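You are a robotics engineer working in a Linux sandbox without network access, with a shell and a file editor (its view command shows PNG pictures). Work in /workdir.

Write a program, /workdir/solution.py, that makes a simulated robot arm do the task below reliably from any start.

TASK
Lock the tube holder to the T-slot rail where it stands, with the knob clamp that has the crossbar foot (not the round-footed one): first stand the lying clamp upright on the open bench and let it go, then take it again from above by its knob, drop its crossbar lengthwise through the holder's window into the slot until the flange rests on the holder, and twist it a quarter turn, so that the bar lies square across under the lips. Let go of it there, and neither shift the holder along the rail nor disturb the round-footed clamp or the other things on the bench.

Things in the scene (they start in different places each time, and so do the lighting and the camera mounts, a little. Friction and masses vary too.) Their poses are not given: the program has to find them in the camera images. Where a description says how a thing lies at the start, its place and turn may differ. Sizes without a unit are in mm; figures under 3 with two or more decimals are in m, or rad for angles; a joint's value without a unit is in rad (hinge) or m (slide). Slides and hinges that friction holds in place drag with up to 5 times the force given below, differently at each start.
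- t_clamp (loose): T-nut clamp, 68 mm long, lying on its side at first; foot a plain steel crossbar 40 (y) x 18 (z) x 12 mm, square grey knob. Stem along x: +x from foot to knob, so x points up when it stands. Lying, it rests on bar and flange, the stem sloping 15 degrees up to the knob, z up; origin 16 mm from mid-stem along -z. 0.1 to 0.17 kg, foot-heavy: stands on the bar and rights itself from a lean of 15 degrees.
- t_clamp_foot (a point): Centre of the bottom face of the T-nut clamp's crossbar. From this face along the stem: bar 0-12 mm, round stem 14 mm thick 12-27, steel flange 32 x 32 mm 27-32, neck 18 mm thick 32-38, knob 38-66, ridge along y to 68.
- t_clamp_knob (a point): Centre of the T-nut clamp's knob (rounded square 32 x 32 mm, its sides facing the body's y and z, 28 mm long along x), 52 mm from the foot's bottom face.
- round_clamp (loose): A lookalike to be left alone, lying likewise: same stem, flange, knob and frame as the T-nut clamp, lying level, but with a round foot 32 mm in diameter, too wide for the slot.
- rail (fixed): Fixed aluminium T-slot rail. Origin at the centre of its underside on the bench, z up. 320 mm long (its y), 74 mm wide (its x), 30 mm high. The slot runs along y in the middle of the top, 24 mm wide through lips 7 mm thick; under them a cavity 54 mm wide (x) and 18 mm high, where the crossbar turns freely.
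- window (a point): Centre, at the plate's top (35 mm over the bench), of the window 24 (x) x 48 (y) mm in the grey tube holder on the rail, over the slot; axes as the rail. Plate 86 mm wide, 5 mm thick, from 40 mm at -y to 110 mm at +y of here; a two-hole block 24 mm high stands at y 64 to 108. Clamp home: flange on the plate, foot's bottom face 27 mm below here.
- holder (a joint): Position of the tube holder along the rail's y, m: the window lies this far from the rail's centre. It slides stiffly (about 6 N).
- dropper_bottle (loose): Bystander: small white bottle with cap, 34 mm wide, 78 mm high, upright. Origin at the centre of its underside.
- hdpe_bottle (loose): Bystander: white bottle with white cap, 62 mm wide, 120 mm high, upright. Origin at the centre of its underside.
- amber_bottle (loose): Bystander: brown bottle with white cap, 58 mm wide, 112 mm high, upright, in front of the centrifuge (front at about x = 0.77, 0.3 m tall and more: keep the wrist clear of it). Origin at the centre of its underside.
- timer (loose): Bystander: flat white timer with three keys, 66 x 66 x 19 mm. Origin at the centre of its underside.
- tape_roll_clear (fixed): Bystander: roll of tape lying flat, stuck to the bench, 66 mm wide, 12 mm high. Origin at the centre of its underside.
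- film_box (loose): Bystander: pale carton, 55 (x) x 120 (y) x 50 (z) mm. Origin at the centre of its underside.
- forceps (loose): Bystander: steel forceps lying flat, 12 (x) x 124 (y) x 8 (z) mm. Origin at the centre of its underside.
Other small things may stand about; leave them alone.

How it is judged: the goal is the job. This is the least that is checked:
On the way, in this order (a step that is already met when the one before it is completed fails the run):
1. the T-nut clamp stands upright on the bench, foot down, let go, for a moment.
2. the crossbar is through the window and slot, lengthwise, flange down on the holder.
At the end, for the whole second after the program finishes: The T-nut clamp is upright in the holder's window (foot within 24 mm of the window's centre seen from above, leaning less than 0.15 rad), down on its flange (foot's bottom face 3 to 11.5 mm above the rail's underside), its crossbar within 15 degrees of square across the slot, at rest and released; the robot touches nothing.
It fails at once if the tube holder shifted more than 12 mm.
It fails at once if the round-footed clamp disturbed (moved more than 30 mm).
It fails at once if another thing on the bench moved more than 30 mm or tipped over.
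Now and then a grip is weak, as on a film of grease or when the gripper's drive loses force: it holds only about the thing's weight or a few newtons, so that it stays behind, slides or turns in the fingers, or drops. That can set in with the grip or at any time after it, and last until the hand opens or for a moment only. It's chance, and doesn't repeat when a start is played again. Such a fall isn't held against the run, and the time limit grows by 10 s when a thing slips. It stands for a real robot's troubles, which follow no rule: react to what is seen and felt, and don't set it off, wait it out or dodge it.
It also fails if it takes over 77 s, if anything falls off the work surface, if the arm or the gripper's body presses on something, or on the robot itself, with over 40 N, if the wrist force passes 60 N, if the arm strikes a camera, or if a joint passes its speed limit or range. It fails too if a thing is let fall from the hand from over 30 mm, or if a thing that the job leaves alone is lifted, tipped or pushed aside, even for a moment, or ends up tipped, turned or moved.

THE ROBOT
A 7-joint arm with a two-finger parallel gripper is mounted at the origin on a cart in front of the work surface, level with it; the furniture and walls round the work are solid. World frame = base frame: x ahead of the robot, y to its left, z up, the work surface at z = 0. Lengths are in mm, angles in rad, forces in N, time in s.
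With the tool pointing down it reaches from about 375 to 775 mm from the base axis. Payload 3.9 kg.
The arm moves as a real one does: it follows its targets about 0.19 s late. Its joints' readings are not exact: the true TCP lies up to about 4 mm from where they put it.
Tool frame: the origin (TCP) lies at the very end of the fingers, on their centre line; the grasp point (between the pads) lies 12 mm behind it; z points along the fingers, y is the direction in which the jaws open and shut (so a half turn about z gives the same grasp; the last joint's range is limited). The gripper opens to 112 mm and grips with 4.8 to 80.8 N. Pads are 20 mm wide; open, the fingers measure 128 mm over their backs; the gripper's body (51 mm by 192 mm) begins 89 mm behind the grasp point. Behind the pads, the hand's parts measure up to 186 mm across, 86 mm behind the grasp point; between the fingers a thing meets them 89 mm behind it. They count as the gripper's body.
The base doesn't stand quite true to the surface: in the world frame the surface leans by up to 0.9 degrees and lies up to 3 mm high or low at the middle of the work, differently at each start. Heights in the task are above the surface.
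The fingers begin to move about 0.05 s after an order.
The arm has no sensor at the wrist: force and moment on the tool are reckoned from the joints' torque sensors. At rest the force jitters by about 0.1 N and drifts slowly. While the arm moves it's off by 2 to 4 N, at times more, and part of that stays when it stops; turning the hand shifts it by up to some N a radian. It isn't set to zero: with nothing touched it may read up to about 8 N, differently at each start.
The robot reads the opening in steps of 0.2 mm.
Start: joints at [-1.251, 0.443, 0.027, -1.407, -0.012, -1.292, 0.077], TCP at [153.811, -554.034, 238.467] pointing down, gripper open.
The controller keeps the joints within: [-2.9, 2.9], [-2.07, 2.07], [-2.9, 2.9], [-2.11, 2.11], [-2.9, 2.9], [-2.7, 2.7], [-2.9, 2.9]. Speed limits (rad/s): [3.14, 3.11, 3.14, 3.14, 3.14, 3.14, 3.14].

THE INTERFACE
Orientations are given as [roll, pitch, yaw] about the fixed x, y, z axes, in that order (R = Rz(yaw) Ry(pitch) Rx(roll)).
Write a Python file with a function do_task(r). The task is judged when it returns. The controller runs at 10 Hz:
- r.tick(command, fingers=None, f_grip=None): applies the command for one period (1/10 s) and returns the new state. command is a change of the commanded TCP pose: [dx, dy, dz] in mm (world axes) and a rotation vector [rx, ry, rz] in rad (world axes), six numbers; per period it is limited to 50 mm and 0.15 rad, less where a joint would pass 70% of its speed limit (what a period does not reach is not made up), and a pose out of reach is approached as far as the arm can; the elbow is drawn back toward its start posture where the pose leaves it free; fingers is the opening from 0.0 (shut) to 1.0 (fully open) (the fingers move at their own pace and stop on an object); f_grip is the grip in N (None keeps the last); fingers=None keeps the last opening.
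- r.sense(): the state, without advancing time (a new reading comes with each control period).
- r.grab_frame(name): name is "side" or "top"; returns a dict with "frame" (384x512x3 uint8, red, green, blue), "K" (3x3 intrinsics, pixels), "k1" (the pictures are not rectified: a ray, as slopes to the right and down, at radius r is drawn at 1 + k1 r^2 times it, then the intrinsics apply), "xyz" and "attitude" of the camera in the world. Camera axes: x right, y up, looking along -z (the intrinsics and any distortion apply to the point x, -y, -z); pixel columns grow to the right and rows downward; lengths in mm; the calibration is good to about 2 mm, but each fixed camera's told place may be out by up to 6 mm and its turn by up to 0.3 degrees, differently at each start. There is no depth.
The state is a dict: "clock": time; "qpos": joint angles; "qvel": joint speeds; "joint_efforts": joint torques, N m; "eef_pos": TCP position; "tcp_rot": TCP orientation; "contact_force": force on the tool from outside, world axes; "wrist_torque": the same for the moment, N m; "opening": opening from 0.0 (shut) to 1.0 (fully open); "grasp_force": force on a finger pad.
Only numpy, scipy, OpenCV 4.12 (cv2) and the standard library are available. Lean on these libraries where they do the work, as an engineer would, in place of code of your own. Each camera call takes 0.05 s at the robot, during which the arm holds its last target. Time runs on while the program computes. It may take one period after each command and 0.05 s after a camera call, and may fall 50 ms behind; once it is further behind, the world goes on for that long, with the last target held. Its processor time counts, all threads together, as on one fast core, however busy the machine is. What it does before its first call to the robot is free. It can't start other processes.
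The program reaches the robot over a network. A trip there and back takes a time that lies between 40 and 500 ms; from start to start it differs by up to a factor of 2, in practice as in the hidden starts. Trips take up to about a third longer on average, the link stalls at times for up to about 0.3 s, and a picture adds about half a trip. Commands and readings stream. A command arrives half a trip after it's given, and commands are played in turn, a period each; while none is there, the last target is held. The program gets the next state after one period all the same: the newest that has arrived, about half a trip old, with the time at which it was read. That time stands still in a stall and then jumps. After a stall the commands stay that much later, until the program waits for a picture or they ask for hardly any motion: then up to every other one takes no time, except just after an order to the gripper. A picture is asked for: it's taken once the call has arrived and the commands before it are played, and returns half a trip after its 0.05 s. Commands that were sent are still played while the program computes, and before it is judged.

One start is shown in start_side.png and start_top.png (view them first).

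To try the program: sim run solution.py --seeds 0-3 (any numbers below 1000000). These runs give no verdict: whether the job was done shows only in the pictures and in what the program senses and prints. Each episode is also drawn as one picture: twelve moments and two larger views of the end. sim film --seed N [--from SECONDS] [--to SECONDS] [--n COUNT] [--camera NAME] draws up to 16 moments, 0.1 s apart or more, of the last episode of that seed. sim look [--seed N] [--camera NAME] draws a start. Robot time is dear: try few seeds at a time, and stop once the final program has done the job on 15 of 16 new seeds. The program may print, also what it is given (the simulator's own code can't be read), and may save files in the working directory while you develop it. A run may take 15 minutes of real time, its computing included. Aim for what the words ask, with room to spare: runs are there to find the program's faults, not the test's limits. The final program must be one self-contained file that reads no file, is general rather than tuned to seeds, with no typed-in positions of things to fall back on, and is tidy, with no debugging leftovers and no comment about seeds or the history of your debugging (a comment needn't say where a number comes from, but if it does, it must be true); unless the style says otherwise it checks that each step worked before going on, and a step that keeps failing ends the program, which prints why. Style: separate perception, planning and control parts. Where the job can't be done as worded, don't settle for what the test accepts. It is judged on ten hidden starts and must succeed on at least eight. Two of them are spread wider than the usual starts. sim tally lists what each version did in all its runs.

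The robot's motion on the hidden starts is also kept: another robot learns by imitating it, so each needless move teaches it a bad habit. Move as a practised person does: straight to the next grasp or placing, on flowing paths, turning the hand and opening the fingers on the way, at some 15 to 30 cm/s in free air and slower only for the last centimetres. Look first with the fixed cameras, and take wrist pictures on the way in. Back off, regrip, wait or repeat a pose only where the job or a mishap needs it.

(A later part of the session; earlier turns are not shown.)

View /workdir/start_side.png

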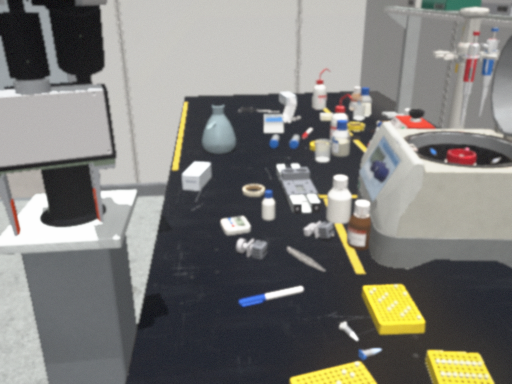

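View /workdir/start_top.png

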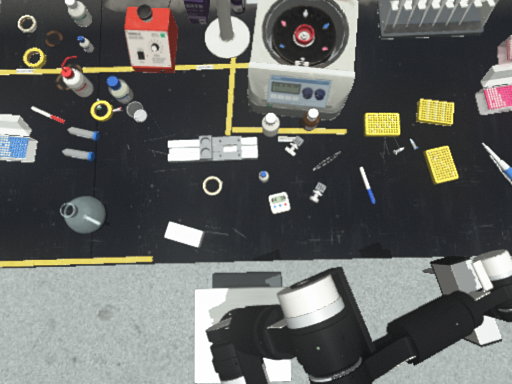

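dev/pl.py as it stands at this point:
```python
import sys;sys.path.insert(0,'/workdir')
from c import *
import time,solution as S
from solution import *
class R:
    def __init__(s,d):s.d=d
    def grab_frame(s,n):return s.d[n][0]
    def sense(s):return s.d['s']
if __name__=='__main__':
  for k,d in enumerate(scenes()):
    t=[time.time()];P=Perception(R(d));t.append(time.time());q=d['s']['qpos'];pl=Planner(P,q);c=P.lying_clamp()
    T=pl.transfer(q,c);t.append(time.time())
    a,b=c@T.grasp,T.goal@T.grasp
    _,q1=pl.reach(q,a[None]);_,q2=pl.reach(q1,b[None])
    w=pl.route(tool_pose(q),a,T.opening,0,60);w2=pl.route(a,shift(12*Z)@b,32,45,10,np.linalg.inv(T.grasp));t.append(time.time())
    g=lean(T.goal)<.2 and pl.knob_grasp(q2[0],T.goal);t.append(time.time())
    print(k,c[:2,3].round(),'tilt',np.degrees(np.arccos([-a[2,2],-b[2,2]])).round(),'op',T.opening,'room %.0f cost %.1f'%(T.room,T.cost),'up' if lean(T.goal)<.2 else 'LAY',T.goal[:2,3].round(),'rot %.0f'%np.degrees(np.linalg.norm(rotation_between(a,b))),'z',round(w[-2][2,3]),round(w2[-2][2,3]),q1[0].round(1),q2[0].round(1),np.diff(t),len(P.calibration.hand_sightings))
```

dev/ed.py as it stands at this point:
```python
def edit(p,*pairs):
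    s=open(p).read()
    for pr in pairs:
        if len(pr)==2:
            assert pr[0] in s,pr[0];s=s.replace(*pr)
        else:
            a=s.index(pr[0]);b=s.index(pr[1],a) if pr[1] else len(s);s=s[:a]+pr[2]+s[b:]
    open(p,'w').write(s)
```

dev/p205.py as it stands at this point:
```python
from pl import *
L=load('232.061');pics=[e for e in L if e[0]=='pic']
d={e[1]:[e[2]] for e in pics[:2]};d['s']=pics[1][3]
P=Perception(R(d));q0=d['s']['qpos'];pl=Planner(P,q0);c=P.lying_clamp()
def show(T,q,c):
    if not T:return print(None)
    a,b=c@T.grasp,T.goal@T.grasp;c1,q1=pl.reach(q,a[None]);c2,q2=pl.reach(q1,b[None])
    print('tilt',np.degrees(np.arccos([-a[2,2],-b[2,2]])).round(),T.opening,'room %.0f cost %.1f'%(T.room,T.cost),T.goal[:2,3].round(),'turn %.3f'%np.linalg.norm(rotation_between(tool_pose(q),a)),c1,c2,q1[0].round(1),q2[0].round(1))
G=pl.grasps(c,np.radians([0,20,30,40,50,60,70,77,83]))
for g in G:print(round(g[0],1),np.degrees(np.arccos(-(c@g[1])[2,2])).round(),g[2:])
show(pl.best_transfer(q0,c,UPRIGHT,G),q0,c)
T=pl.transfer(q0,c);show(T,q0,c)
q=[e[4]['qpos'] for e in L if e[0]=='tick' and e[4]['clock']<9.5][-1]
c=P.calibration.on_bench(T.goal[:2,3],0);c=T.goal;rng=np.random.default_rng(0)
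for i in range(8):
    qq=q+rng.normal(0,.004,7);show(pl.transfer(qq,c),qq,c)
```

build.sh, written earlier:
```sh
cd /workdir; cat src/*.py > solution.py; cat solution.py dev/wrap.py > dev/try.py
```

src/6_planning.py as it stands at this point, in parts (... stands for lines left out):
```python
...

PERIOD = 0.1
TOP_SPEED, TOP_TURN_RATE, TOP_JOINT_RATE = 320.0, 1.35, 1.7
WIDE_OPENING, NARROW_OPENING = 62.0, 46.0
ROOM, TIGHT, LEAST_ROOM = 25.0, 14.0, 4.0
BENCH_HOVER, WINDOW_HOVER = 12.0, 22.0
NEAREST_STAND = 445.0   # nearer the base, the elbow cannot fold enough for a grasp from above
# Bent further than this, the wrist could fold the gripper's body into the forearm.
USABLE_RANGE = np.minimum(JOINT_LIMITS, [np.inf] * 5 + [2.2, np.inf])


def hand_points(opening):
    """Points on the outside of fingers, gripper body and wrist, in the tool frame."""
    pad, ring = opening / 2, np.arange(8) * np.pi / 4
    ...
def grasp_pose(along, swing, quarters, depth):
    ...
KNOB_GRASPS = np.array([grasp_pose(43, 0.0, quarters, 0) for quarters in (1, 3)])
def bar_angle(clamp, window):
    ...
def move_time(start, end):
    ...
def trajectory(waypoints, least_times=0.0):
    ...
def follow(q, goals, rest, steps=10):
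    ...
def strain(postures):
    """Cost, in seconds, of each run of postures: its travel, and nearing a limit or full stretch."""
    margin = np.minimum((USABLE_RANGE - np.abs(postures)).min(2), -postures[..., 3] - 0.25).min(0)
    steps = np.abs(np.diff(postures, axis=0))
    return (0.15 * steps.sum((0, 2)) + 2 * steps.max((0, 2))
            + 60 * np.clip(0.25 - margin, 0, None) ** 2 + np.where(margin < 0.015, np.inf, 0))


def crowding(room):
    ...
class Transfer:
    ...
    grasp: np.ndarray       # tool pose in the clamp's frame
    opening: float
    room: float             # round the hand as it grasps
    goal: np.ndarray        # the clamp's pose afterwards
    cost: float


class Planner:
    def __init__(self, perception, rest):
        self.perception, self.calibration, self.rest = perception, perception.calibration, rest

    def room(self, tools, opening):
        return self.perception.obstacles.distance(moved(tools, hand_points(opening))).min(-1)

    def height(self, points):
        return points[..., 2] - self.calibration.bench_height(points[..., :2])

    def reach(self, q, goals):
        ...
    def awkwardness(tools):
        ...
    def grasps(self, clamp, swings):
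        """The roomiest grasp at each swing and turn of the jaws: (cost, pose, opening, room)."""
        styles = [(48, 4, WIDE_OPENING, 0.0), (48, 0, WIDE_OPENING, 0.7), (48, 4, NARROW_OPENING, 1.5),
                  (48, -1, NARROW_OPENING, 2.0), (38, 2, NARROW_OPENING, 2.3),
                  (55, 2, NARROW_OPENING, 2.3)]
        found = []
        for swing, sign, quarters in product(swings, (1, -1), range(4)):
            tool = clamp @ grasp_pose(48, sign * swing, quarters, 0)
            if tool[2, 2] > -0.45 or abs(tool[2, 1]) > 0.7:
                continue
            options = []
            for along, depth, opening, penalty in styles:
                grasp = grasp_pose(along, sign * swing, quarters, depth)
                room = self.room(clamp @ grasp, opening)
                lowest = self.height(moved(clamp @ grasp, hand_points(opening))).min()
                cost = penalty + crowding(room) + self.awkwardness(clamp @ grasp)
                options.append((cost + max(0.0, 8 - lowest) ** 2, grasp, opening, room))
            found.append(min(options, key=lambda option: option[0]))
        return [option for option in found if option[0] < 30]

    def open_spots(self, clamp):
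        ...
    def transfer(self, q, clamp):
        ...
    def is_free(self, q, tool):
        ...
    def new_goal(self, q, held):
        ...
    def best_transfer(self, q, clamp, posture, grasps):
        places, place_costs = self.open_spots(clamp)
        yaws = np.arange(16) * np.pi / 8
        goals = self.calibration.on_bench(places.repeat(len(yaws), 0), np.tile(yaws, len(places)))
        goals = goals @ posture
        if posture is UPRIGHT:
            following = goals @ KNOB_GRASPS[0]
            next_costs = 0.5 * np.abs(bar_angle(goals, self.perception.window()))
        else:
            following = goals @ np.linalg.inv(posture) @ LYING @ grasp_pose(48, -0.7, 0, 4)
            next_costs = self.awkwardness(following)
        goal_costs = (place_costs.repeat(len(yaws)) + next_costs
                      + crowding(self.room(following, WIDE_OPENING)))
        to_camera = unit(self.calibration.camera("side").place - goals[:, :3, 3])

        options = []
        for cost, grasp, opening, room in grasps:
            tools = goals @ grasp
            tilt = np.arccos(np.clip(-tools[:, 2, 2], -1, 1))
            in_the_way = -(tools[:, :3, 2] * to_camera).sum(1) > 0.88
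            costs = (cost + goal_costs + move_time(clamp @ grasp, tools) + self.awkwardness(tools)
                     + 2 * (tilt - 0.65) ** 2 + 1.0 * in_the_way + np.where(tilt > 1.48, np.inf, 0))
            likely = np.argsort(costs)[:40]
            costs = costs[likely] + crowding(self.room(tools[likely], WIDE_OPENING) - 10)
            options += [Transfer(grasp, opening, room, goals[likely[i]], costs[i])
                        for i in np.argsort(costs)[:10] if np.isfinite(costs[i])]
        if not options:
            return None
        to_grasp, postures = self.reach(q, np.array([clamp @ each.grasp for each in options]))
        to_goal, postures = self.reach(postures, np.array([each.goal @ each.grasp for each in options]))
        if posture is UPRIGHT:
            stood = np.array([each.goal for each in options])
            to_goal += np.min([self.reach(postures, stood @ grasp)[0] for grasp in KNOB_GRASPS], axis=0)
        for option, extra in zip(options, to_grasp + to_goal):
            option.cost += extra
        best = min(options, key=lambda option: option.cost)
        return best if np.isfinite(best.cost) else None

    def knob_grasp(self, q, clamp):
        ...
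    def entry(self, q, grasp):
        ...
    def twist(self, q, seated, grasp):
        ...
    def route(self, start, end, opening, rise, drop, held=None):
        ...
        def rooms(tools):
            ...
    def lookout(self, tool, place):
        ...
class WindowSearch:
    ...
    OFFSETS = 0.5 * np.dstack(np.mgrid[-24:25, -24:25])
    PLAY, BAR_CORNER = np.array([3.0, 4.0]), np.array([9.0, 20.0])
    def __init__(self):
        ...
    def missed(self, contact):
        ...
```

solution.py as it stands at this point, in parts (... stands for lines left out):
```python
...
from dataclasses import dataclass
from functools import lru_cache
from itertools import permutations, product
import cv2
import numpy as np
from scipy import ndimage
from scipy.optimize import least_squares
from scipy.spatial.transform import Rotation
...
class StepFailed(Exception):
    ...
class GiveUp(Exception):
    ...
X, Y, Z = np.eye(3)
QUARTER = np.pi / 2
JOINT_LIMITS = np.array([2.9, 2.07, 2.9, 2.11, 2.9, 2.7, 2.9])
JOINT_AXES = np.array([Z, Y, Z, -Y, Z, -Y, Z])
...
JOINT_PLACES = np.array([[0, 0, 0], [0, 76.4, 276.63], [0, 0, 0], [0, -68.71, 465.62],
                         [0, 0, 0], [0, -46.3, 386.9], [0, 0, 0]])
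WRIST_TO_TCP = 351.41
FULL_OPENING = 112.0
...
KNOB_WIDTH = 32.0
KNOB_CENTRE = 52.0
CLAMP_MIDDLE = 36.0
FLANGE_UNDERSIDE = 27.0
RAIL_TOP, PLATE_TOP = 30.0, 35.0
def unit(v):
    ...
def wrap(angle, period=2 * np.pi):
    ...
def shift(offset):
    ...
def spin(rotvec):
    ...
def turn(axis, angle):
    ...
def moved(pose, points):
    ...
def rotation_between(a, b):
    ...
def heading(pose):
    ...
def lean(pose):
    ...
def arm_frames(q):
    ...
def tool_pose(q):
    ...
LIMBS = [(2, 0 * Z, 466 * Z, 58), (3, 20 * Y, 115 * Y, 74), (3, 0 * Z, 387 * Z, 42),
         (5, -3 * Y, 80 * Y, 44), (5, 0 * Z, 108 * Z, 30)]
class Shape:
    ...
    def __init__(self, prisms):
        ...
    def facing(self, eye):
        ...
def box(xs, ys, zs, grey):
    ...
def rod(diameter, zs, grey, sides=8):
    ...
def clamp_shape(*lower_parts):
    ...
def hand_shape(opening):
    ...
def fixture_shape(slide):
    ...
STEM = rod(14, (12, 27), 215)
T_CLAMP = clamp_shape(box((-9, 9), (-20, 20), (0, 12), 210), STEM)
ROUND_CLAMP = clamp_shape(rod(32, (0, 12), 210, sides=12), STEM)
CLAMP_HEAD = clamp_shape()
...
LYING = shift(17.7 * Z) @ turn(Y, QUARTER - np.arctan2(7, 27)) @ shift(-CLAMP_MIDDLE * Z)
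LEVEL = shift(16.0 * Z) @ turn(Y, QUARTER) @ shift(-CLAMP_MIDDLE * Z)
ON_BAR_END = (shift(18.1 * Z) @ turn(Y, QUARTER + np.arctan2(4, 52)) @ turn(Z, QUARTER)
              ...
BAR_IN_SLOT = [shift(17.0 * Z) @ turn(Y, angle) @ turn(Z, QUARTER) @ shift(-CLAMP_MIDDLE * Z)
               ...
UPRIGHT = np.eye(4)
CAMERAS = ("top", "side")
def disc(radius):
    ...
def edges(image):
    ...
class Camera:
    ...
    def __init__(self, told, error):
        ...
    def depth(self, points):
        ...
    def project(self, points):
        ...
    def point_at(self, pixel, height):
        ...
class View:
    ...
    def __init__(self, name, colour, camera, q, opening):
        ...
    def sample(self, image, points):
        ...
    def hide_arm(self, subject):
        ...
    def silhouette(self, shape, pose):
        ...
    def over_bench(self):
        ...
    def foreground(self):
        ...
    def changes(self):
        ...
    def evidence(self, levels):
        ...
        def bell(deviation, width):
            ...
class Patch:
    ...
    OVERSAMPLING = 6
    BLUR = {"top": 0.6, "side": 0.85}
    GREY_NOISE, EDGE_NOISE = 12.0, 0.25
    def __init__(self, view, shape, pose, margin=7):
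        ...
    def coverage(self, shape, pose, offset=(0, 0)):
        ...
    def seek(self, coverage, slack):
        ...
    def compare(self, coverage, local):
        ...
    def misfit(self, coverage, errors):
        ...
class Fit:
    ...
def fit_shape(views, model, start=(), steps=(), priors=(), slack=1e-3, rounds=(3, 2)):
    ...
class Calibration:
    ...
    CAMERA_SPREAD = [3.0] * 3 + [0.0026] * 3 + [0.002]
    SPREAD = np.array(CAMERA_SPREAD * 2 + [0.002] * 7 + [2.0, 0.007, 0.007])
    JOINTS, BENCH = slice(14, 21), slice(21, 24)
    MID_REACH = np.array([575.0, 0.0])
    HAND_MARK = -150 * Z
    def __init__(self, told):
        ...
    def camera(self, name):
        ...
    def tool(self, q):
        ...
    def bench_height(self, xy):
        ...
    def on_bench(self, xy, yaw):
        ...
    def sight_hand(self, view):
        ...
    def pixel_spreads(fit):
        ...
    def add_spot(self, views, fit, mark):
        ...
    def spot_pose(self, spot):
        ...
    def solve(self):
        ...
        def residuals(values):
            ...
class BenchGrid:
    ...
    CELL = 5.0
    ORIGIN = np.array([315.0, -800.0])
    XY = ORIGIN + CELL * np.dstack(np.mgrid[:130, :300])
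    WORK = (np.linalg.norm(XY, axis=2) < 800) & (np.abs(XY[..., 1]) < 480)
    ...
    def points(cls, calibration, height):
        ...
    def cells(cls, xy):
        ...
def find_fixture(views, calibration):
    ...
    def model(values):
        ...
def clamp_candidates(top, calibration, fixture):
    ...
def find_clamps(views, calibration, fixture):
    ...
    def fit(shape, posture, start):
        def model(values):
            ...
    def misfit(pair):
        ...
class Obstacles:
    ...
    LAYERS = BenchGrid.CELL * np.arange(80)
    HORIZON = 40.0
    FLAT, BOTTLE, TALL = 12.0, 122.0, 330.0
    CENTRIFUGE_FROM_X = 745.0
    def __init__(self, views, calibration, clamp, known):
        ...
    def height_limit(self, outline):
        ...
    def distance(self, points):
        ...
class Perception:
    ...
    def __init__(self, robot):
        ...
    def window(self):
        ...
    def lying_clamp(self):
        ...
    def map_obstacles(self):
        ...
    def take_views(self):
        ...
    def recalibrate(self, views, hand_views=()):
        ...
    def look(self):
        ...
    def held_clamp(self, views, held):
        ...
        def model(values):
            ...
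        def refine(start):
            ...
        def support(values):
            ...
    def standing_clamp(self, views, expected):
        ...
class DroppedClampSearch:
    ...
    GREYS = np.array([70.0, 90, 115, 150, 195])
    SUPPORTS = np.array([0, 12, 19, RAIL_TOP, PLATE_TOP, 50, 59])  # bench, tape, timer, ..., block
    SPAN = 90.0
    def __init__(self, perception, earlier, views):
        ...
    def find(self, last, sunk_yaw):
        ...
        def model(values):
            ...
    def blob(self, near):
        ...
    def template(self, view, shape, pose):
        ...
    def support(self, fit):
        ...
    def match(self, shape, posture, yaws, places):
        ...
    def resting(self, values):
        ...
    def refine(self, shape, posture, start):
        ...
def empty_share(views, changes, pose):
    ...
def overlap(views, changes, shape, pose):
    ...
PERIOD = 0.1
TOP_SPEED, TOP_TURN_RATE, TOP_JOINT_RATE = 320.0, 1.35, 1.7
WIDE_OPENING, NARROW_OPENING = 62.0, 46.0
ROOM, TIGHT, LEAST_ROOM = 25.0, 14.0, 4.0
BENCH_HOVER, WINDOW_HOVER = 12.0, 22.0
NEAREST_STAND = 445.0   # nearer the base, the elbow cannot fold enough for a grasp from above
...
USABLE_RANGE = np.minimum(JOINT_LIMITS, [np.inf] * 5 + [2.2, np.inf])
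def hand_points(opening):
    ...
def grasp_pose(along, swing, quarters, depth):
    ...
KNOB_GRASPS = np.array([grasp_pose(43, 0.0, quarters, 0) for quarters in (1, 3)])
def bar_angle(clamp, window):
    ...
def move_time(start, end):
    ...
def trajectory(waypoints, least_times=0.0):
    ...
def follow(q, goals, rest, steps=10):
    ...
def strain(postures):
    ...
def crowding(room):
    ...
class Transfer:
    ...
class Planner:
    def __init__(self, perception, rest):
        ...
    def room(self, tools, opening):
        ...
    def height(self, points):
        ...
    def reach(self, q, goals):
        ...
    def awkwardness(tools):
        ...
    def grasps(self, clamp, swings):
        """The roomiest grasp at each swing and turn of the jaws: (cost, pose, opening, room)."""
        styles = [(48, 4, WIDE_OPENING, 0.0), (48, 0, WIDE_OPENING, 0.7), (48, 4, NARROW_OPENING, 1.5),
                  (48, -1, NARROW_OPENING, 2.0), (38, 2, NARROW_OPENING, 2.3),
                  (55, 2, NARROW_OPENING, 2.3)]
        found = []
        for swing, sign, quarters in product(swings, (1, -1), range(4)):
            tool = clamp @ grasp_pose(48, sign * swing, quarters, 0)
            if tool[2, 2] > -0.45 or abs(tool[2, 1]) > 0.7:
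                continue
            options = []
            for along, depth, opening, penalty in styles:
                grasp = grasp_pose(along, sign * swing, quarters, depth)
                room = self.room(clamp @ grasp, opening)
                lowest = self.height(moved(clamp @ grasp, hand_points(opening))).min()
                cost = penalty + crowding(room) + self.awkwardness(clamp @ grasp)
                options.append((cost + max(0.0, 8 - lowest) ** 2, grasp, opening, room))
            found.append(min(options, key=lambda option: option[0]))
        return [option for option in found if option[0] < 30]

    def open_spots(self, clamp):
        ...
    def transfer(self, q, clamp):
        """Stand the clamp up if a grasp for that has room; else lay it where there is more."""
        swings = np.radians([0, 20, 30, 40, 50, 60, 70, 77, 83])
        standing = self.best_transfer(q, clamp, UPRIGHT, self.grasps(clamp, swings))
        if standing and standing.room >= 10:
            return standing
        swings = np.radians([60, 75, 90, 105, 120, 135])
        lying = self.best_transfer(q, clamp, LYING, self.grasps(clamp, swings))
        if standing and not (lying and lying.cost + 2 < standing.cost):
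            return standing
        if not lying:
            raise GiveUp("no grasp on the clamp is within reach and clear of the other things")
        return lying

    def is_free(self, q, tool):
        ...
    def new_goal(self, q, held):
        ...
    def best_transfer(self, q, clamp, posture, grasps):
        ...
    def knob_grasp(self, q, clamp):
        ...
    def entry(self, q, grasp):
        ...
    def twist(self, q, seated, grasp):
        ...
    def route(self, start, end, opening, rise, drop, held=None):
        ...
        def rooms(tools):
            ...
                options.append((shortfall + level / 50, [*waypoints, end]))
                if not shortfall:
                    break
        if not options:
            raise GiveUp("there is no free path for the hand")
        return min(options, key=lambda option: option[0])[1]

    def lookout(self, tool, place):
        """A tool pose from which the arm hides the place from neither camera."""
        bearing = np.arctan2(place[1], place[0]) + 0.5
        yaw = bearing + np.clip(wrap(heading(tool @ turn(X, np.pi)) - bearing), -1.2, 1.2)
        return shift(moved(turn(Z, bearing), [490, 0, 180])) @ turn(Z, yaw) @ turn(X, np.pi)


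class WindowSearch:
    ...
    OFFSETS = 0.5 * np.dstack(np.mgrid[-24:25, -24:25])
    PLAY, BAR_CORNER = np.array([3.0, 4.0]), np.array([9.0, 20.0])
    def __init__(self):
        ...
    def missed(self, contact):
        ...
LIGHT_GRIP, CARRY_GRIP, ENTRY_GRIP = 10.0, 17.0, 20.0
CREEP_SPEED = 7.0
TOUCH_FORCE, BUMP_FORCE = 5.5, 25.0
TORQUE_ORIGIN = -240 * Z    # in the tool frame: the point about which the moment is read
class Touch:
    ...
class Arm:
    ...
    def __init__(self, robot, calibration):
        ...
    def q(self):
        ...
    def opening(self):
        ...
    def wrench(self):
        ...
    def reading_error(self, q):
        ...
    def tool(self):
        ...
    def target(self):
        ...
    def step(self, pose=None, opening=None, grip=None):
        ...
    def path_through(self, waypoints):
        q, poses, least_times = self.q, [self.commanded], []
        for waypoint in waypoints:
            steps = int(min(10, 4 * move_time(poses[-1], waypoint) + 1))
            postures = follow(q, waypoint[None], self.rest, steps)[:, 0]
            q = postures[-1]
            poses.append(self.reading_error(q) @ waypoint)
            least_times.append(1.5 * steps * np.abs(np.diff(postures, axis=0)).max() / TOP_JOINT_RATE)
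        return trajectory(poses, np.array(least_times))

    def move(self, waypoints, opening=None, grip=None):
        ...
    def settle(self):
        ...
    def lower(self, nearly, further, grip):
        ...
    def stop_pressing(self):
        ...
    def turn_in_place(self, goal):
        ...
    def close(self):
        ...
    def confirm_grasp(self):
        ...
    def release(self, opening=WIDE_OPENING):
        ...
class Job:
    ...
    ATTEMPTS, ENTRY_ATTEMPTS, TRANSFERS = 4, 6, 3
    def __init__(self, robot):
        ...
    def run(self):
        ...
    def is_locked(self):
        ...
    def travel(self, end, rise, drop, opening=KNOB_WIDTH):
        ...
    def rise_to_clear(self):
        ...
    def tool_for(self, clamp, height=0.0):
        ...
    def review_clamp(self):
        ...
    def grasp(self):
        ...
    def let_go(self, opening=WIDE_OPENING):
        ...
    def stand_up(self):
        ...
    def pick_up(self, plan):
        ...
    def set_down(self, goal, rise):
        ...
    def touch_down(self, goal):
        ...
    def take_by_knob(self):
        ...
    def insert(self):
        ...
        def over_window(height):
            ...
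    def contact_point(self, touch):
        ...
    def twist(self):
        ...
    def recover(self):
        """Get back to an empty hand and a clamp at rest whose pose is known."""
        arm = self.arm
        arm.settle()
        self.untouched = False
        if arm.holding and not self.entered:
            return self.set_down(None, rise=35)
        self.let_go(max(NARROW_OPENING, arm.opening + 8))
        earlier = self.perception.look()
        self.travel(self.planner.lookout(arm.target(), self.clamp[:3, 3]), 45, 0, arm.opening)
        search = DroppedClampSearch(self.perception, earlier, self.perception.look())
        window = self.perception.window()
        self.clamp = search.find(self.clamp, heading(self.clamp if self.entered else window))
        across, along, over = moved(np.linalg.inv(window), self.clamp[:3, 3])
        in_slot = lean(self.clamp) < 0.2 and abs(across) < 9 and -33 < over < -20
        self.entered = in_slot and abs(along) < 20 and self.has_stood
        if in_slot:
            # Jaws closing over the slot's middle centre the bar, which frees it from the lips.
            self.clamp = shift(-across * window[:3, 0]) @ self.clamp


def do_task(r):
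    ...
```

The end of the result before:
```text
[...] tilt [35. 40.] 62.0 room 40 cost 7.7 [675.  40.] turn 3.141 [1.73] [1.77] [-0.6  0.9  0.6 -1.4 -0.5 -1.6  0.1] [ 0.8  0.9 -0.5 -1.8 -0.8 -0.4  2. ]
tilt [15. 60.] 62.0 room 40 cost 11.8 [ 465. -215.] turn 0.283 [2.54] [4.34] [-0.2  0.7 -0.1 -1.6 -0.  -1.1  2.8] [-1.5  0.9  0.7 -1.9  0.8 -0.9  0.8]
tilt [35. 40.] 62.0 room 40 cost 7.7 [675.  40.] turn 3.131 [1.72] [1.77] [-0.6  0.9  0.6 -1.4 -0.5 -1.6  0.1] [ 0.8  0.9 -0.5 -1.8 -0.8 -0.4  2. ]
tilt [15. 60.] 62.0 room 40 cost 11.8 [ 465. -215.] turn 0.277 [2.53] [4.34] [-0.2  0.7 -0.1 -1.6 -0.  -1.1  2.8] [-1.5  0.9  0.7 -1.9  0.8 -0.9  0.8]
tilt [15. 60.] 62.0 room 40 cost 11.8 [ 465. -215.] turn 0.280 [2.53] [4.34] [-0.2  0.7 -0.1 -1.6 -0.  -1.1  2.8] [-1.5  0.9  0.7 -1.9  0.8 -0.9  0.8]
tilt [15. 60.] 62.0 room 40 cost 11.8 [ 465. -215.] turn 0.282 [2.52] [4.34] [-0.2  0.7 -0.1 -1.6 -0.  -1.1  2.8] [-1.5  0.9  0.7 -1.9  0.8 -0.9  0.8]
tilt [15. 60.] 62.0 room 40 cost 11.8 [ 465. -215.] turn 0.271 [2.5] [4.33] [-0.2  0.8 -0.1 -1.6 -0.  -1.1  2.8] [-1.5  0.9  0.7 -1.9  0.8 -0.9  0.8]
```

```bash
cd /workdir && export OPENBLAS_NUM_THREADS=1; python3 dev/pl.py > /tmp/pl_old.txt; python3 - <<'E'
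import sys;sys.path.insert(0,'dev')
from ed import edit
edit('src/6_planning.py',
('''    steps = np.abs(np.diff(postures, axis=0))
    return (0.15 * steps.sum((0, 2)) + 2 * steps.max((0, 2))
            + 60 * np.clip(0.25 - margin, 0, None) ** 2 + np.where(margin < 0.015, np.inf, 0))
''','''    steps = np.abs(np.diff(postures, axis=0))
    hand_turn = np.linalg.norm(rotation_between(*tool_pose(postures[[0, -1]])), axis=1)
    ruled_out = (margin < 0.015) | (hand_turn > LONGEST_TURN)
    return (0.15 * steps.sum((0, 2)) + 2 * steps.max((0, 2))
            + 60 * np.clip(0.25 - margin, 0, None) ** 2 + np.where(ruled_out, np.inf, 0))
'''),
('''# Bent further than this''','''LONGEST_TURN = 3.0      # nearer a half turn, the hand could set off the wrong way round
# Bent further than this'''),
('''            likely = np.argsort(costs)[:40]
            costs = costs[likely] + crowding(self.room(tools[likely], WIDE_OPENING) - 10)
            options += [Transfer(grasp, opening, room, goals[likely[i]], costs[i])
                        for i in np.argsort(costs)[:10] if np.isfinite(costs[i])]
''','''            likely = np.argsort(costs)[:3 * share]
            costs = costs[likely] + crowding(self.room(tools[likely], WIDE_OPENING) - 10)
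            options += [Transfer(grasp, opening, room, goals[likely[i]], costs[i])
                        for i in np.argsort(costs)[:share] if np.isfinite(costs[i])]
'''),
('''        options = []
        for cost, grasp, opening, room in grasps:
''','''        options, share = [], self.OPTIONS // max(len(grasps), 1)
        for cost, grasp, opening, room in grasps:
'''),
('''class Planner:
''','''class Planner:
    OPTIONS = 260   # pairs of a grasp and a goal for which the arm's motion is worked out

'''))
E
sh dev/build.sh; python3 dev/p205.py | tail -10; python3 dev/pl.py > /tmp/pl_new.txt; cut -c1-100 /tmp/pl_old.txt; cat /tmp/pl_new.txt
```

```text
tilt [15. 60.] 62.0 room 5 cost 16.6 [675.  40.] turn 1.362 [0.67] [3.28] [-0.4  0.7  0.3 -1.7 -0.3 -1.1  0. ] [ 1.2  1.5 -1.  -1.7  0.  -0.2  1.7]
tilt [0. 1.] 46.0 room 16 cost 9.5 [ 415. -200.] turn 1.803 [1.97] [0.6] [-0.1  0.6 -0.2 -1.8  0.2 -0.7  2.7] [-0.2  0.6 -0.2 -1.8  0.1 -0.7  2.7]
tilt [ 5. 70.] 62.0 room 40 cost 10.6 [ 480. -170.] turn 0.105 [1.02] [2.76] [-0.2  0.7 -0.1 -1.8  0.1 -0.8  2.8] [-1.3  1.1  0.7 -1.6  0.5 -1.2  0.8]
tilt [ 5. 70.] 62.0 room 40 cost 10.5 [ 480. -170.] turn 0.094 [0.98] [2.75] [-0.2  0.7 -0.1 -1.8  0.1 -0.8  2.8] [-1.3  1.1  0.7 -1.6  0.5 -1.2  0.8]
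tilt [ 5. 70.] 62.0 room 40 cost 10.5 [ 480. -170.] turn 0.109 [1.01] [2.76] [-0.2  0.7 -0.1 -1.8  0.1 -0.8  2.8] [-1.3  1.1  0.7 -1.6  0.5 -1.2  0.8]
tilt [ 5. 70.] 62.0 room 40 cost 10.5 [ 480. -170.] turn 0.107 [0.98] [2.75] [-0.2  0.7 -0.1 -1.8  0.1 -0.8  2.8] [-1.3  1.1  0.7 -1.6  0.5 -1.2  0.8]
tilt [ 5. 70.] 62.0 room 40 cost 10.5 [ 480. -170.] turn 0.103 [1.] [2.76] [-0.2  0.7 -0.1 -1.8  0.1 -0.8  2.8] [-1.3  1.1  0.7 -1.6  0.5 -1.2  0.8]
tilt [ 5. 70.] 62.0 room 40 cost 10.5 [ 480. -170.] turn 0.106 [1.] [2.76] [-0.2  0.7 -0.1 -1.8  0.1 -0.8  2.8] [-1.3  1.1  0.7 -1.6  0.5 -1.2  0.8]
tilt [ 5. 70.] 62.0 room 40 cost 10.5 [ 480. -170.] turn 0.108 [0.99] [2.75] [-0.2  0.7 -0.1 -1.8  0.1 -0.8  2.8] [-1.3  1.1  0.7 -1.6  0.5 -1.2  0.8]
tilt [ 5. 70.] 62.0 room 40 cost 10.5 [ 480. -170.] turn 0.097 [0.98] [2.75] [-0.2  0.7 -0.1 -1.8  0.1 -0.8  2.8] [-1.3  1.1  0.7 -1.6  0.5 -1.2  0.8]
0 [ 522. -245.] tilt [ 2. 77.] op 62.0 room 25 cost 7.1 up [ 495. -200.] rot 101 z 75 68 [-0.4  0.6 
1 [ 537. -120.] tilt [ 2. 77.] op 62.0 room 25 cost 10.4 up [525. -35.] rot 79 z 77 70 [-0.2  0.6  0
2 [ 555. -262.] tilt [ 6. 69.] op 62.0 room 40 cost 7.2 up [495. -20.] rot 107 z 75 160 [-0.6  0.6  
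3 [ 576. -147.] tilt [56. 20.] op 46.0 room 18 cost 8.7 up [ 585. -140.] rot 80 z 81 75 [-0.9  1.1  
4 [ 610. -326.] tilt [15. 61.] op 62.0 room 40 cost 7.3 up [ 510. -215.] rot 129 z 73 66 [-0.6  0.7 
5 [577. -60.] tilt [55. 20.] op 62.0 room 40 cost 5.7 up [585. -50.] rot 85 z 80 67 [-0.9  0.9  0.3 
6 [ 504. -142.] tilt [55. 20.] op 62.0 room 30 cost 6.4 up [540. 190.] rot 84 z 81 160 [-0.9  1.1  0
7 [ 414. -191.] tilt [ 5. 71.] op 62.0 room 25 cost 9.2 up [ 540. -275.] rot 86 z 76 67 [-0.1  0.7 -
8 [ 522. -158.] tilt [25. 50.] op 62.0 room 26 cost 6.6 up [630.  25.] rot 77 z 77 190 [-0.6  0.9  0
9 [ 634. -122.] tilt [ 1. 77.] op 62.0 room 18 cost 19.0 up [660. -50.] rot 111 z 77 130 [-0.4  0.8 
10 [ 483. -255.] tilt [35. 40.] op 62.0 room 22 cost 6.9 up [ 555. -215.] rot 81 z 77 67 [-0.2  0.7 
11 [ 478. -250.] tilt [25. 50.] op 62.0 room 36 cost 6.5 up [ 585. -185.] rot 79 z 79 69 [-0.4  0.9 
12 [ 550. -307.] tilt [ 6. 70.] op 62.0 room 40 cost 7.6 up [ 585. -200.] rot 139 z 77 69 [-0.7  0.6
13 [ 574. -255.] tilt [16. 60.] op 62.0 room 40 cost 7.4 up [495.  70.] rot 80 z 77 100 [-0.8  0.6  
14 [ 408. -238.] tilt [ 8. 83.] op 62.0 room 40 cost 12.3 up [ 420. -200.] rot 103 z 77 70 [-0.5  0.
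15 [ 558. -203.] tilt [15. 60.] op 62.0 room 40 cost 7.1 up [ 555. -260.] rot 87 z 80 71 [-0.5  0.9 
16 [ 407. -251.] tilt [35. 41.] op 62.0 room 36 cost 5.7 up [ 510. -290.] rot 76 z 75 64 [-0.3  0.8 
17 [ 651. -109.] tilt [ 1. 76.] op 46.0 room 10 cost 23.0 up [420. 250.] rot 77 z 74 190 [-0.2  0.8 
0 [ 522. -245.] tilt [ 2. 77.] op 62.0 room 25 cost 7.1 up [ 495. -200.] rot 101 z 75 68 [-0.4  0.6  0.1 -1.8 -0.1 -0.8  0.8] [-1.3  1.   0.4 -1.8  1.  -1.2  0.5] [0.78 0.1  0.01 0.01] 1
1 [ 537. -120.] tilt [ 2. 77.] op 62.0 room 25 cost 10.4 up [525. -35.] rot 79 z 77 70 [-0.2  0.6  0.2 -1.8 -0.1 -0.7  1.1] [-0.9  1.2  0.5 -1.4  0.6 -1.5  0.8] [0.75 0.11 0.01 0.01] 1
2 [ 555. -262.] tilt [ 6. 69.] op 62.0 room 40 cost 7.2 up [495. -20.] rot 107 z 75 160 [-0.6  0.6  0.2 -1.8 -0.2 -0.6  0. ] [ 0.4  1.1  0.2 -1.4 -0.8 -1.8 -0.3] [0.77 0.1  0.01 0.01] 1
3 [ 576. -147.] tilt [56. 20.] op 46.0 room 18 cost 8.7 up [ 585. -140.] rot 80 z 81 75 [-0.9  1.1  0.4 -1.1  0.5 -1.5  0.9] [ 0.2  0.7 -0.3 -1.8 -0.3 -0.6  1.4] [0.71 0.11 0.01 0.01] 1
4 [ 610. -326.] tilt [15. 61.] op 62.0 room 40 cost 7.3 up [ 510. -215.] rot 129 z 73 66 [-0.6  0.7  0.2 -1.8 -0.2 -0.5  0. ] [-1.2  0.9  0.3 -1.8  1.  -1.   0.7] [0.77 0.11 0.01 0.01] 1
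5 [577. -60.] tilt [55. 20.] op 62.0 room 40 cost 5.7 up [585. -50.] rot 85 z 80 67 [-0.9  0.9  0.3 -1.6  0.7 -1.1  0.8] [ 0.4  0.7 -0.3 -1.7 -0.3 -0.7  1.6] [0.75 0.11 0.01 0.01] 1
6 [ 504. -142.] tilt [35. 40.] op 62.0 room 40 cost 6.2 up [ 495. -185.] rot 76 z 80 70 [-0.7  0.9  0.3 -1.4  0.3 -1.3  0.8] [ 0.6  0.9 -0.6 -1.9 -0.4 -0.6  2.1] [0.7  0.1  0.01 0.01] 1
7 [ 414. -191.] tilt [ 5. 71.] op 62.0 room 25 cost 9.2 up [ 540. -275.] rot 86 z 76 67 [-0.1  0.7 -0.2 -1.7  0.2 -0.8  2.7] [-1.4  1.1  0.7 -1.6  0.7 -1.   0.8] [0.73 0.11 0.01 0.01] 1
8 [ 522. -158.] tilt [25. 50.] op 62.0 room 26 cost 6.6 up [630.  25.] rot 77 z 77 190 [-0.6  0.9  0.3 -1.2  0.  -1.4  0.6] [ 0.9  1.1 -0.6 -1.6 -0.5 -0.7  2.1] [0.72 0.1  0.01 0.01] 1
9 [ 634. -122.] tilt [ 1. 77.] op 62.0 room 18 cost 19.0 up [660. -50.] rot 111 z 77 130 [-0.4  0.8  0.5 -1.5 -0.4 -1.  -0.6] [ 1.1  1.5 -1.  -1.7  1.8  0.3 -0.1] [0.71 0.07 0.01 0.01] 1
10 [ 483. -255.] tilt [35. 40.] op 62.0 room 22 cost 6.9 up [ 555. -215.] rot 81 z 77 67 [-0.2  0.7  0.3 -1.9 -1.  -1.  -0.5] [-1.3  0.7  0.8 -1.9  0.3 -0.6 -1.7] [0.67 0.1  0.01 0.01] 1
11 [ 478. -250.] tilt [25. 50.] op 62.0 room 36 cost 6.5 up [ 585. -185.] rot 79 z 79 69 [-0.4  0.9  0.4 -1.4 -0.5 -1.4 -0.3] [-1.4  0.8  1.  -1.9  0.4 -0.6 -1.8] [0.68 0.1  0.01 0.01] 1
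12 [ 550. -307.] tilt [ 6. 70.] op 62.0 room 40 cost 7.6 up [ 585. -200.] rot 139 z 77 69 [-0.7  0.6  0.2 -1.8 -0.2 -0.7 -0.2] [-1.1  1.   0.4 -1.7  1.1 -1.1  0.7] [0.72 0.09 0.01 0.01] 1
13 [ 574. -255.] tilt [16. 60.] op 62.0 room 40 cost 7.4 up [495.  70.] rot 80 z 77 100 [-0.8  0.6  0.4 -1.9 -0.  -0.5 -0.7] [ 0.3  1.2  0.2 -1.  -0.4 -2.  -0.2] [0.84 0.09 0.01 0.01] 1
14 [ 408. -238.] tilt [ 8. 83.] op 62.0 room 40 cost 12.3 up [ 420. -200.] rot 103 z 77 70 [-0.5  0.5  0.1 -2.   0.  -0.8  0.6] [-1.4  1.1  0.3 -1.8  1.  -1.3  0.4] [0.67 0.07 0.01 0.01] 1
15 [ 558. -203.] tilt [15. 60.] op 62.0 room 40 cost 7.1 up [ 555. -260.] rot 87 z 80 71 [-0.5  0.9  0.3 -1.2 -0.1 -1.3  0.5] [ 0.6  1.3 -0.8 -1.7 -0.4 -0.6  2.2] [0.67 0.11 0.01 0.01] 1
16 [ 407. -251.] tilt [35. 41.] op 62.0 room 36 cost 5.7 up [ 510. -290.] rot 76 z 75 64 [-0.3  0.8  0.3 -1.6 -0.6 -1.3 -0.3] [-1.4  0.7  0.8 -1.8  0.3 -0.8 -1.8] [0.68 0.11 0.01 0.01] 1
17 [ 651. -109.] tilt [ 1. 76.] op 46.0 room 10 cost 23.0 up [420. 250.] rot 77 z 74 190 [-0.2  0.8  0.2 -1.4 -0.2 -1.   1. ] [ 1.8  1.5 -0.8 -1.7 -0.3 -0.9  2.4] [0.91 0.06 0.01 0.01] 1
```

```bash
cd /workdir && export OPENBLAS_NUM_THREADS=1; cat > dev/p205b.py <<'E'
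from pl import *
L=load('232.061');pics=[e for e in L if e[0]=='pic']
d={e[1]:[e[2]] for e in pics[:2]};d['s']=pics[1][3]
P=Perception(R(d));q0=d['s']['qpos'];pl=Planner(P,q0);c=P.lying_clamp()
G=pl.grasps(c,np.radians([0,20,30,40,50,60,70,77,83]))
pls,pc=pl.open_spots(c);print(pls,pc)
for g in G[4:6]:
    print(g[1][:3,3],pl.reach(q0,(c@g[1])[None]))
    q1=pl.reach(q0,(c@g[1])[None])[1][0]
    for p in list(pls)+[np.array([540,-260.])]:
        goals=P.calibration.on_bench(np.tile(p,(16,1)),np.arange(16)*np.pi/8);t=goals@g[1]
        print(p,pl.room(t,62).round().astype(int),pl.reach(q1,t)[0].round(1))
h=P.obstacles.heights[::-1,::-1];cv2.imwrite('pics/a.png',cv2.resize(np.hstack([np.dstack([np.uint8(np.clip(h*2+40*(h>0),0,255))]*3)[:,70:240],P.first_views[0].sample(P.first_views[0].colour,BenchGrid.points(P.calibration,0))[::-1,::-1,::-1][:,70:240]]),None,fx=4,fy=4,interpolation=0))
E
python3 dev/p205b.py
```

View /workdir/pics/a.png

```text
[[ 495. -125.]
 [ 675.   40.]
 [ 480.  175.]
 [ 480. -170.]
 [ 600. -110.]
 [ 690.   85.]
 [ 495.  220.]
 [ 450. -200.]
 [ 450.  205.]
 [ 495. -215.]
 [ 465.  250.]
 [ 420. -230.]] [1.08 1.18 1.19 1.23 1.24 1.31 1.34 1.38 1.39 1.46 1.54 1.59]
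[ 1.95  0.   37.55] (array([2.01]), array([[-0.05,  0.6 , -0.2 , -1.87,  0.21, -0.66,  2.71]]))
[ 495. -125.] [15 15 16 27 14  5  0  0  0  0  0  0  0  0  0  5] [inf inf inf inf 3.2 2.3 inf inf inf inf inf inf inf inf inf inf]
[675.  40.] [ 0  0  0  0  0  0  0  0  0 25  0  0  0  0  0  0] [inf inf inf 3.9 inf inf inf inf inf inf inf inf inf inf inf inf]
[480. 175.] [0 0 0 0 0 0 0 0 0 0 0 0 0 0 5 0] [inf inf inf inf inf inf inf 4.5 inf inf inf inf inf inf inf inf]
[ 480. -170.] [15 15 36 25 25 22  5  0  0  0  0  0  0  0  5 15] [inf inf inf inf 3.1 2.8 inf inf inf inf inf inf inf inf inf inf]
[ 600. -110.] [0 7 5 5 0 0 0 0 0 0 0 0 5 0 0 0] [inf inf inf 3.5 2.2 inf inf inf inf inf inf inf inf inf inf inf]
[690.  85.] [ 0  0  0  0  0  0  0  0 30  0 15  0  0  0  0  0] [inf inf inf 3.7 inf inf inf inf inf inf inf inf inf inf inf inf]
[495. 220.] [ 0  0  0  0  0  0  0  0  0  0  0  0  0  0 40  0] [inf inf inf inf inf inf inf 4.8 inf inf inf inf inf inf inf inf]
[ 450. -200.] [15 40 40 27 25 25  5  0  0  0  0  0  0  0  5 15] [inf inf inf inf 3.4 3.3 inf inf inf inf inf inf inf inf inf inf]
[450. 205.] [ 0  0  0  0  0  0  0  0  0  0  0  5  0  0 31  0] [inf inf inf inf inf inf inf 2.2 inf inf inf inf inf inf inf inf]
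[ 495. -215.] [15 40 29 25 25 15  0  0  0  0  0  0  0  0 10 16] [inf inf inf 4.4 2.7 inf inf inf inf inf inf inf inf inf inf inf]
[465. 250.] [ 0  0  0  0  0  0  0  0  0  0  5  0  0  0 18 23] [ inf  inf  inf  inf  inf 12.4  4.3  2.7  inf  inf  inf  inf  inf  inf  inf  inf]
[ 420. -230.] [36 40 40 37 25 25 19  0  0  0  0  0  0  0 12 15] [inf inf inf inf 3.6 4.  inf inf inf inf inf inf inf inf inf inf]
[ 540. -260.] [20 20 20 20 21  0  0  0  0  0  0  0  0  0 16 20] [inf inf inf 3.2 2.4 inf inf inf inf inf inf inf inf inf inf inf]
[ 1.95 -0.   37.55] (array([3.16]), array([[-0.42,  0.51,  0.29, -2.  , -0.21, -0.63, -0.04]]))
[ 495. -125.] [15 15 16 27 14  5  0  0  0  0  0  0  0  0  0  5] [inf inf inf inf inf 4.4 inf inf inf inf inf inf inf inf inf inf]
[675.  40.] [ 0  0  0  0  0  0  0  0  0 25  0  0  0  0  0  0] [inf inf inf inf inf inf inf inf inf inf inf inf inf inf inf inf]
[480. 175.] [0 0 0 0 0 0 0 0 0 0 0 0 0 0 5 0] [inf inf inf inf inf inf inf 4.5 inf inf inf inf inf inf inf inf]
[ 480. -170.] [15 15 36 25 25 22  5  0  0  0  0  0  0  0  5 15] [inf inf inf inf inf 4.4 inf inf inf inf inf inf inf inf inf inf]
[ 600. -110.] [0 7 5 5 0 0 0 0 0 0 0 0 5 0 0 0] [inf inf inf inf 4.2 inf inf inf inf inf inf inf inf inf inf inf]
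[690.  85.] [ 0  0  0  0  0  0  0  0 30  0 15  0  0  0  0  0] [inf inf inf inf inf inf inf inf inf inf inf inf inf inf inf inf]
[495. 220.] [ 0  0  0  0  0  0  0  0  0  0  0  0  0  0 40  0] [inf inf inf inf inf inf inf 4.9 inf inf inf inf inf inf inf inf]
[ 450. -200.] [15 40 40 27 25 25  5  0  0  0  0  0  0  0  5 15] [inf inf inf inf inf 4.6 inf inf inf inf inf inf inf inf inf inf]
[450. 205.] [ 0  0  0  0  0  0  0  0  0  0  0  5  0  0 31  0] [inf inf inf inf inf inf inf 3.8 inf inf inf inf inf inf inf inf]
[ 495. -215.] [15 40 29 25 25 15  0  0  0  0  0  0  0  0 10 16] [inf inf inf inf 5.2 inf inf inf inf inf inf inf inf inf inf inf]
[465. 250.] [ 0  0  0  0  0  0  0  0  0  0  5  0  0  0 18 23] [inf inf inf inf inf inf 6.8 4.5 inf inf inf inf inf inf inf inf]
[ 420. -230.] [36 40 40 37 25 25 19  0  0  0  0  0  0  0 12 15] [inf inf inf inf inf 4.9 inf inf inf inf inf inf inf inf inf inf]
[ 540. -260.] [20 20 20 20 21  0  0  0  0  0  0  0  0  0 16 20] [inf inf inf inf 4.4 inf inf inf inf inf inf inf inf inf inf inf]
```

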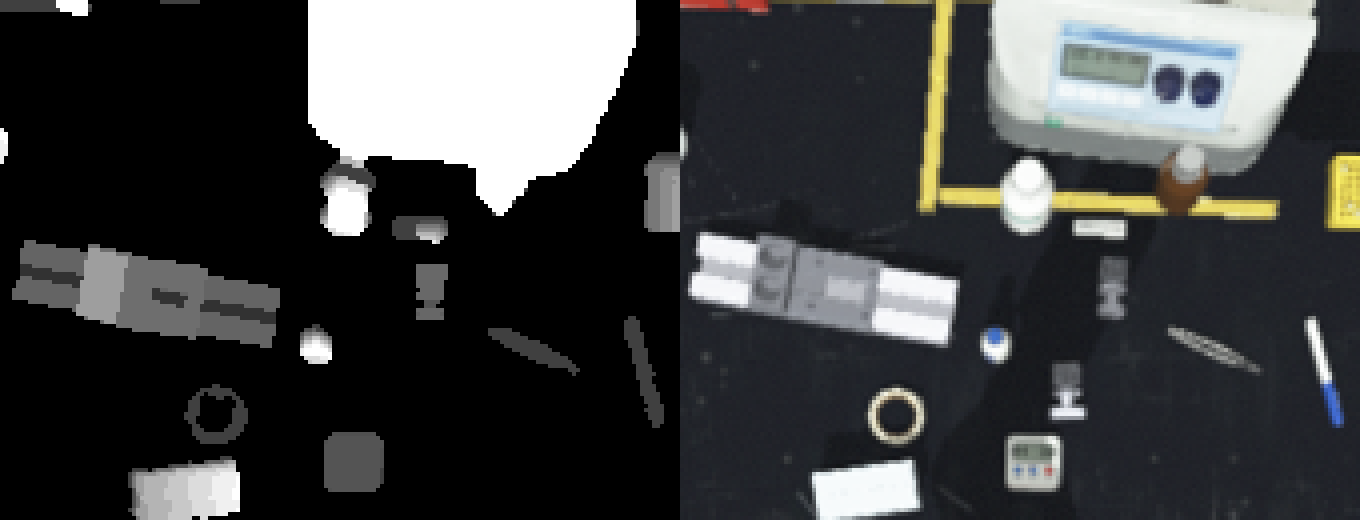

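```bash
cd /workdir && export OPENBLAS_NUM_THREADS=1; python3 - <<'E'
import sys;sys.path.insert(0,'dev')
from ed import edit
edit('src/6_planning.py',
('''                cost = penalty + crowding(room) + self.awkwardness(clamp @ grasp)
''','''                cost = penalty + crowding(room) + 4 * (room < 10) + self.awkwardness(clamp @ grasp)
'''),
('''        """Stand the clamp up if a grasp for that has room; else lay it where there is more."""
''','''        """Stand the clamp up or, where that is too cramped, first lay it in the open."""
'''),
('''        if standing and standing.room >= 10:
''','''        if standing and standing.cost < 1.5 * self.SECOND_TRANSFER:
'''),
('''lying.cost + 2 < standing.cost''','''lying.cost + self.SECOND_TRANSFER < standing.cost'''),
('''    OPTIONS = 260   # pairs of a grasp and a goal for which the arm's motion is worked out
''','''    OPTIONS = 260           # pairs of grasp and goal for which the arm's motion is worked out
    SECOND_TRANSFER = 9.0   # cost of having to pick the clamp up once more
'''),
('''    def lookout(self, tool, place):
''','''    def lookout(self, q, place):
'''),
('''        yaw = bearing + np.clip(wrap(heading(tool @ turn(X, np.pi)) - bearing), -1.2, 1.2)
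        return shift(moved(turn(Z, bearing), [490, 0, 180])) @ turn(Z, yaw) @ turn(X, np.pi)
''','''        yaws = np.arange(12) * np.pi / 6
        tools = turn(Z, bearing) @ shift([490, 0, 180]) @ turn(Z, yaws) @ turn(X, np.pi)
        return tools[strain(follow(q, tools, self.rest)).argmin()]
'''))
edit('src/7_control.py',
('self.planner.lookout(arm.target(), ','self.planner.lookout(arm.q, '),
('''            q = postures[-1]
''','''            if np.any(np.abs(postures) > JOINT_LIMITS + 0.15):  # a little is made up by the elbow
                raise StepFailed("the path would drive a joint into its limit")
            q = postures[-1]
'''))
E
sh dev/build.sh; grep -n "wrap(" solution.py; python3 dev/p205.py | tail -10 | head -2; python3 dev/pl.py | cut -c1-170 | sed -n '10p;18p'; time python3 dev/st.py
```

```text
60:def wrap(angle, period=2 * np.pi):
1010:    return wrap(heading(clamp) - heading(window), np.pi)
tilt [ 2. 77.] 46.0 room 21 cost 16.8 [ 495. -215.] turn 1.803 [2.01] [2.72] [-0.1  0.6 -0.2 -1.9  0.2 -0.7  2.7] [-1.1  1.3  0.7 -1.   0.3 -1.8  0.9]
tilt [ 2. 77.] 46.0 room 21 cost 16.8 [ 495. -215.] turn 1.803 [2.01] [2.72] [-0.1  0.6 -0.2 -1.9  0.2 -0.7  2.7] [-1.1  1.3  0.7 -1.   0.3 -1.8  0.9]
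9 [ 634. -122.] tilt [14. 14.] op 62.0 room 21 cost 4.3 LAY [542. -37.] rot 24 z 77 40 [-0.2  0.8  0.  -1.5  0.3 -0.8  2. ] [-0.2  0.6  0.2 -1.8  0.2 -0.7  1.7] [0.66 0.1
17 [ 651. -109.] tilt [14. 14.] op 62.0 room 14 cost 6.2 LAY [ 555. -135.] rot 29 z 75 70 [-0.1  0.8  0.  -1.5 -0.3 -0.7  1.2] [ 0.   0.7 -0.2 -1.7 -0.2 -0.7  1.6] [0.84 
4 [365. -34.] [-0.94 -0.24] [29, 59] [ 2.    0.12  1.22 13.9  85.76 10.  ] 4
5 [ 632. -273.] [0.57 0.78] [29, 50] [  2.     0.21   1.73  12.8  100.    25.  ] 4
5 [ 594. -221.] [ 0.31 -0.92] [70] [ 1.   -0.01  2.13  9.6  89.22 20.62] 7
5 [ 483. -115.] [-0.73 -0.64] [70, 'notfree'] [ 1.    0.06  1.2  10.1  89.22 26.97] 7
10 [ 677. -342.] [-0.01 -0.97] GIVEUP 0 no grasp on the clamp is within reach and clear of the other things
10 [ 503. -170.] [-0.68  0.69] [30, 40] [  2.     0.28   1.74  13.2  130.    17.98] 4
10 [ 357. -244.] [ 0.77 -0.58] [20] [  1.     0.27   1.38   9.6  220.    25.  ] 4
2 [461. -31.] [-0.95  0.17] [30, 31] [ 2.    0.24  1.74 13.   89.37 30.86] 4
2 [485. -11.] [-0.81 -0.54] [44, 70] [  2.     0.26   1.4   13.9  130.    24.41] 4
3 [ 618. -202.] [ 0.22 -0.94] [15, 30] [ 2.    0.28  1.57 12.6  87.78  5.  ] 4
3 [ 687. -346.] [0.72 0.64] [45, 40] [ 2.    0.42  1.42 13.5  87.37 21.97] 4
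12 [681. -31.] [ 0.72 -0.65] [15, 30] [  2.     0.23   1.46  14.9  205.    17.98] 7
12 [372. -25.] [-0.57 -0.79] [59, 40] [  2.     0.17   1.7   14.5  130.    10.  ] 4
12 [357. -22.] [0.64 0.73] [20] [  1.     0.17   1.15  10.6  130.     5.  ] 4
7 [ 362. -194.] [-0.95  0.19] [29, 49] [  2.     0.25   1.56  13.3  175.    25.  ] 4
9 [606. -65.] [-0.37  0.89] [30, 40] [  2.     0.49   1.37  13.3  145.    14.  ] 4
9 [ 554. -176.] [-0.96 -0.11] [15, 30] [  2.     0.24   1.75  13.   145.    15.81] 4
9 [ 371. -274.] [0.23 0.94] [15, 30] [  2.     0.24   1.39  12.5  205.    21.  ] 4
9 [676. -46.] [-0.21  0.94] GIVEUP 0 no grasp on the clamp is within reach and clear of the other things
16 [352. -22.] [-0.74  0.62] [45, 40] [  2.     0.28   1.69  13.8  130.    35.31] 4
17 [ 500. -156.] [-0.07 -0.97] [19] [  1.     0.36   1.15   9.4  235.    25.  ] 7
17 [ 512. -173.] [-0.93  0.28] [16, 39] [  2.    -0.     1.68  12.9  190.    15.  ] 7
17 [ 377. -192.] [-0.92  0.3 ] [29, 50] [ 2.    0.19  1.84 12.9  84.95 24.98] 4
0 [420. -23.] [-0.64  0.72] [30, 40] [  2.     0.25   1.28  13.7  100.    22.36] 4
0 [ 499. -152.] [ 0.97 -0.01] [15, 40] [  2.     0.14   1.44  13.1  235.    17.98] 4
0 [ 676. -354.] [-0.11 -0.96] GIVEUP 0 there is no free path for the hand
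0 [675. -13.] [0.96 0.09] [30, 40] [  2.     0.17   1.31  13.6  130.    14.  ] 7
0 [652.  -8.] [ 0.94 -0.24] [14, 50] [  2.     0.2    1.42  13.3  115.    22.82] 4
1 [ 364. -189.] [-0.94  0.24] [30, 40] [  2.     0.28   1.8   12.8  100.    21.59] 4
1 [602. -66.] [-0.2   0.95] [60] [ 1.    0.18  1.23 10.5  88.92  5.  ] 4
14 [ 655. -337.] [0.95 0.18] [15, 30] [  2.     0.26   1.42  13.5  160.    35.97] 4
14 [ 664. -342.] [ 0.77 -0.59] [44, 50] [  2.     0.14   1.63  14.1  160.    20.  ] 7
14 [ 667. -336.] [0.87 0.43] [15, 30] [  2.     0.27   1.43  13.5  175.    31.98] 4
14 [ 383. -192.] [-0.68  0.68] [30, 40] [  2.     0.21   1.77  12.7  100.    40.  ] 4
249 [[  1.    -0.01   0.74   8.2   84.45   5.  ]
 [  1.     0.14   1.     9.    87.48  15.  ]
 [  1.     0.24   1.49   9.9  130.    25.  ]
 [  1.2    0.33   2.18  11.62 190.    40.  ]
 [  2.     0.55   2.79  14.9  235.    40.  ]]

real	0m15.923s
user	0m47.980s
sys	0m0.584s
```

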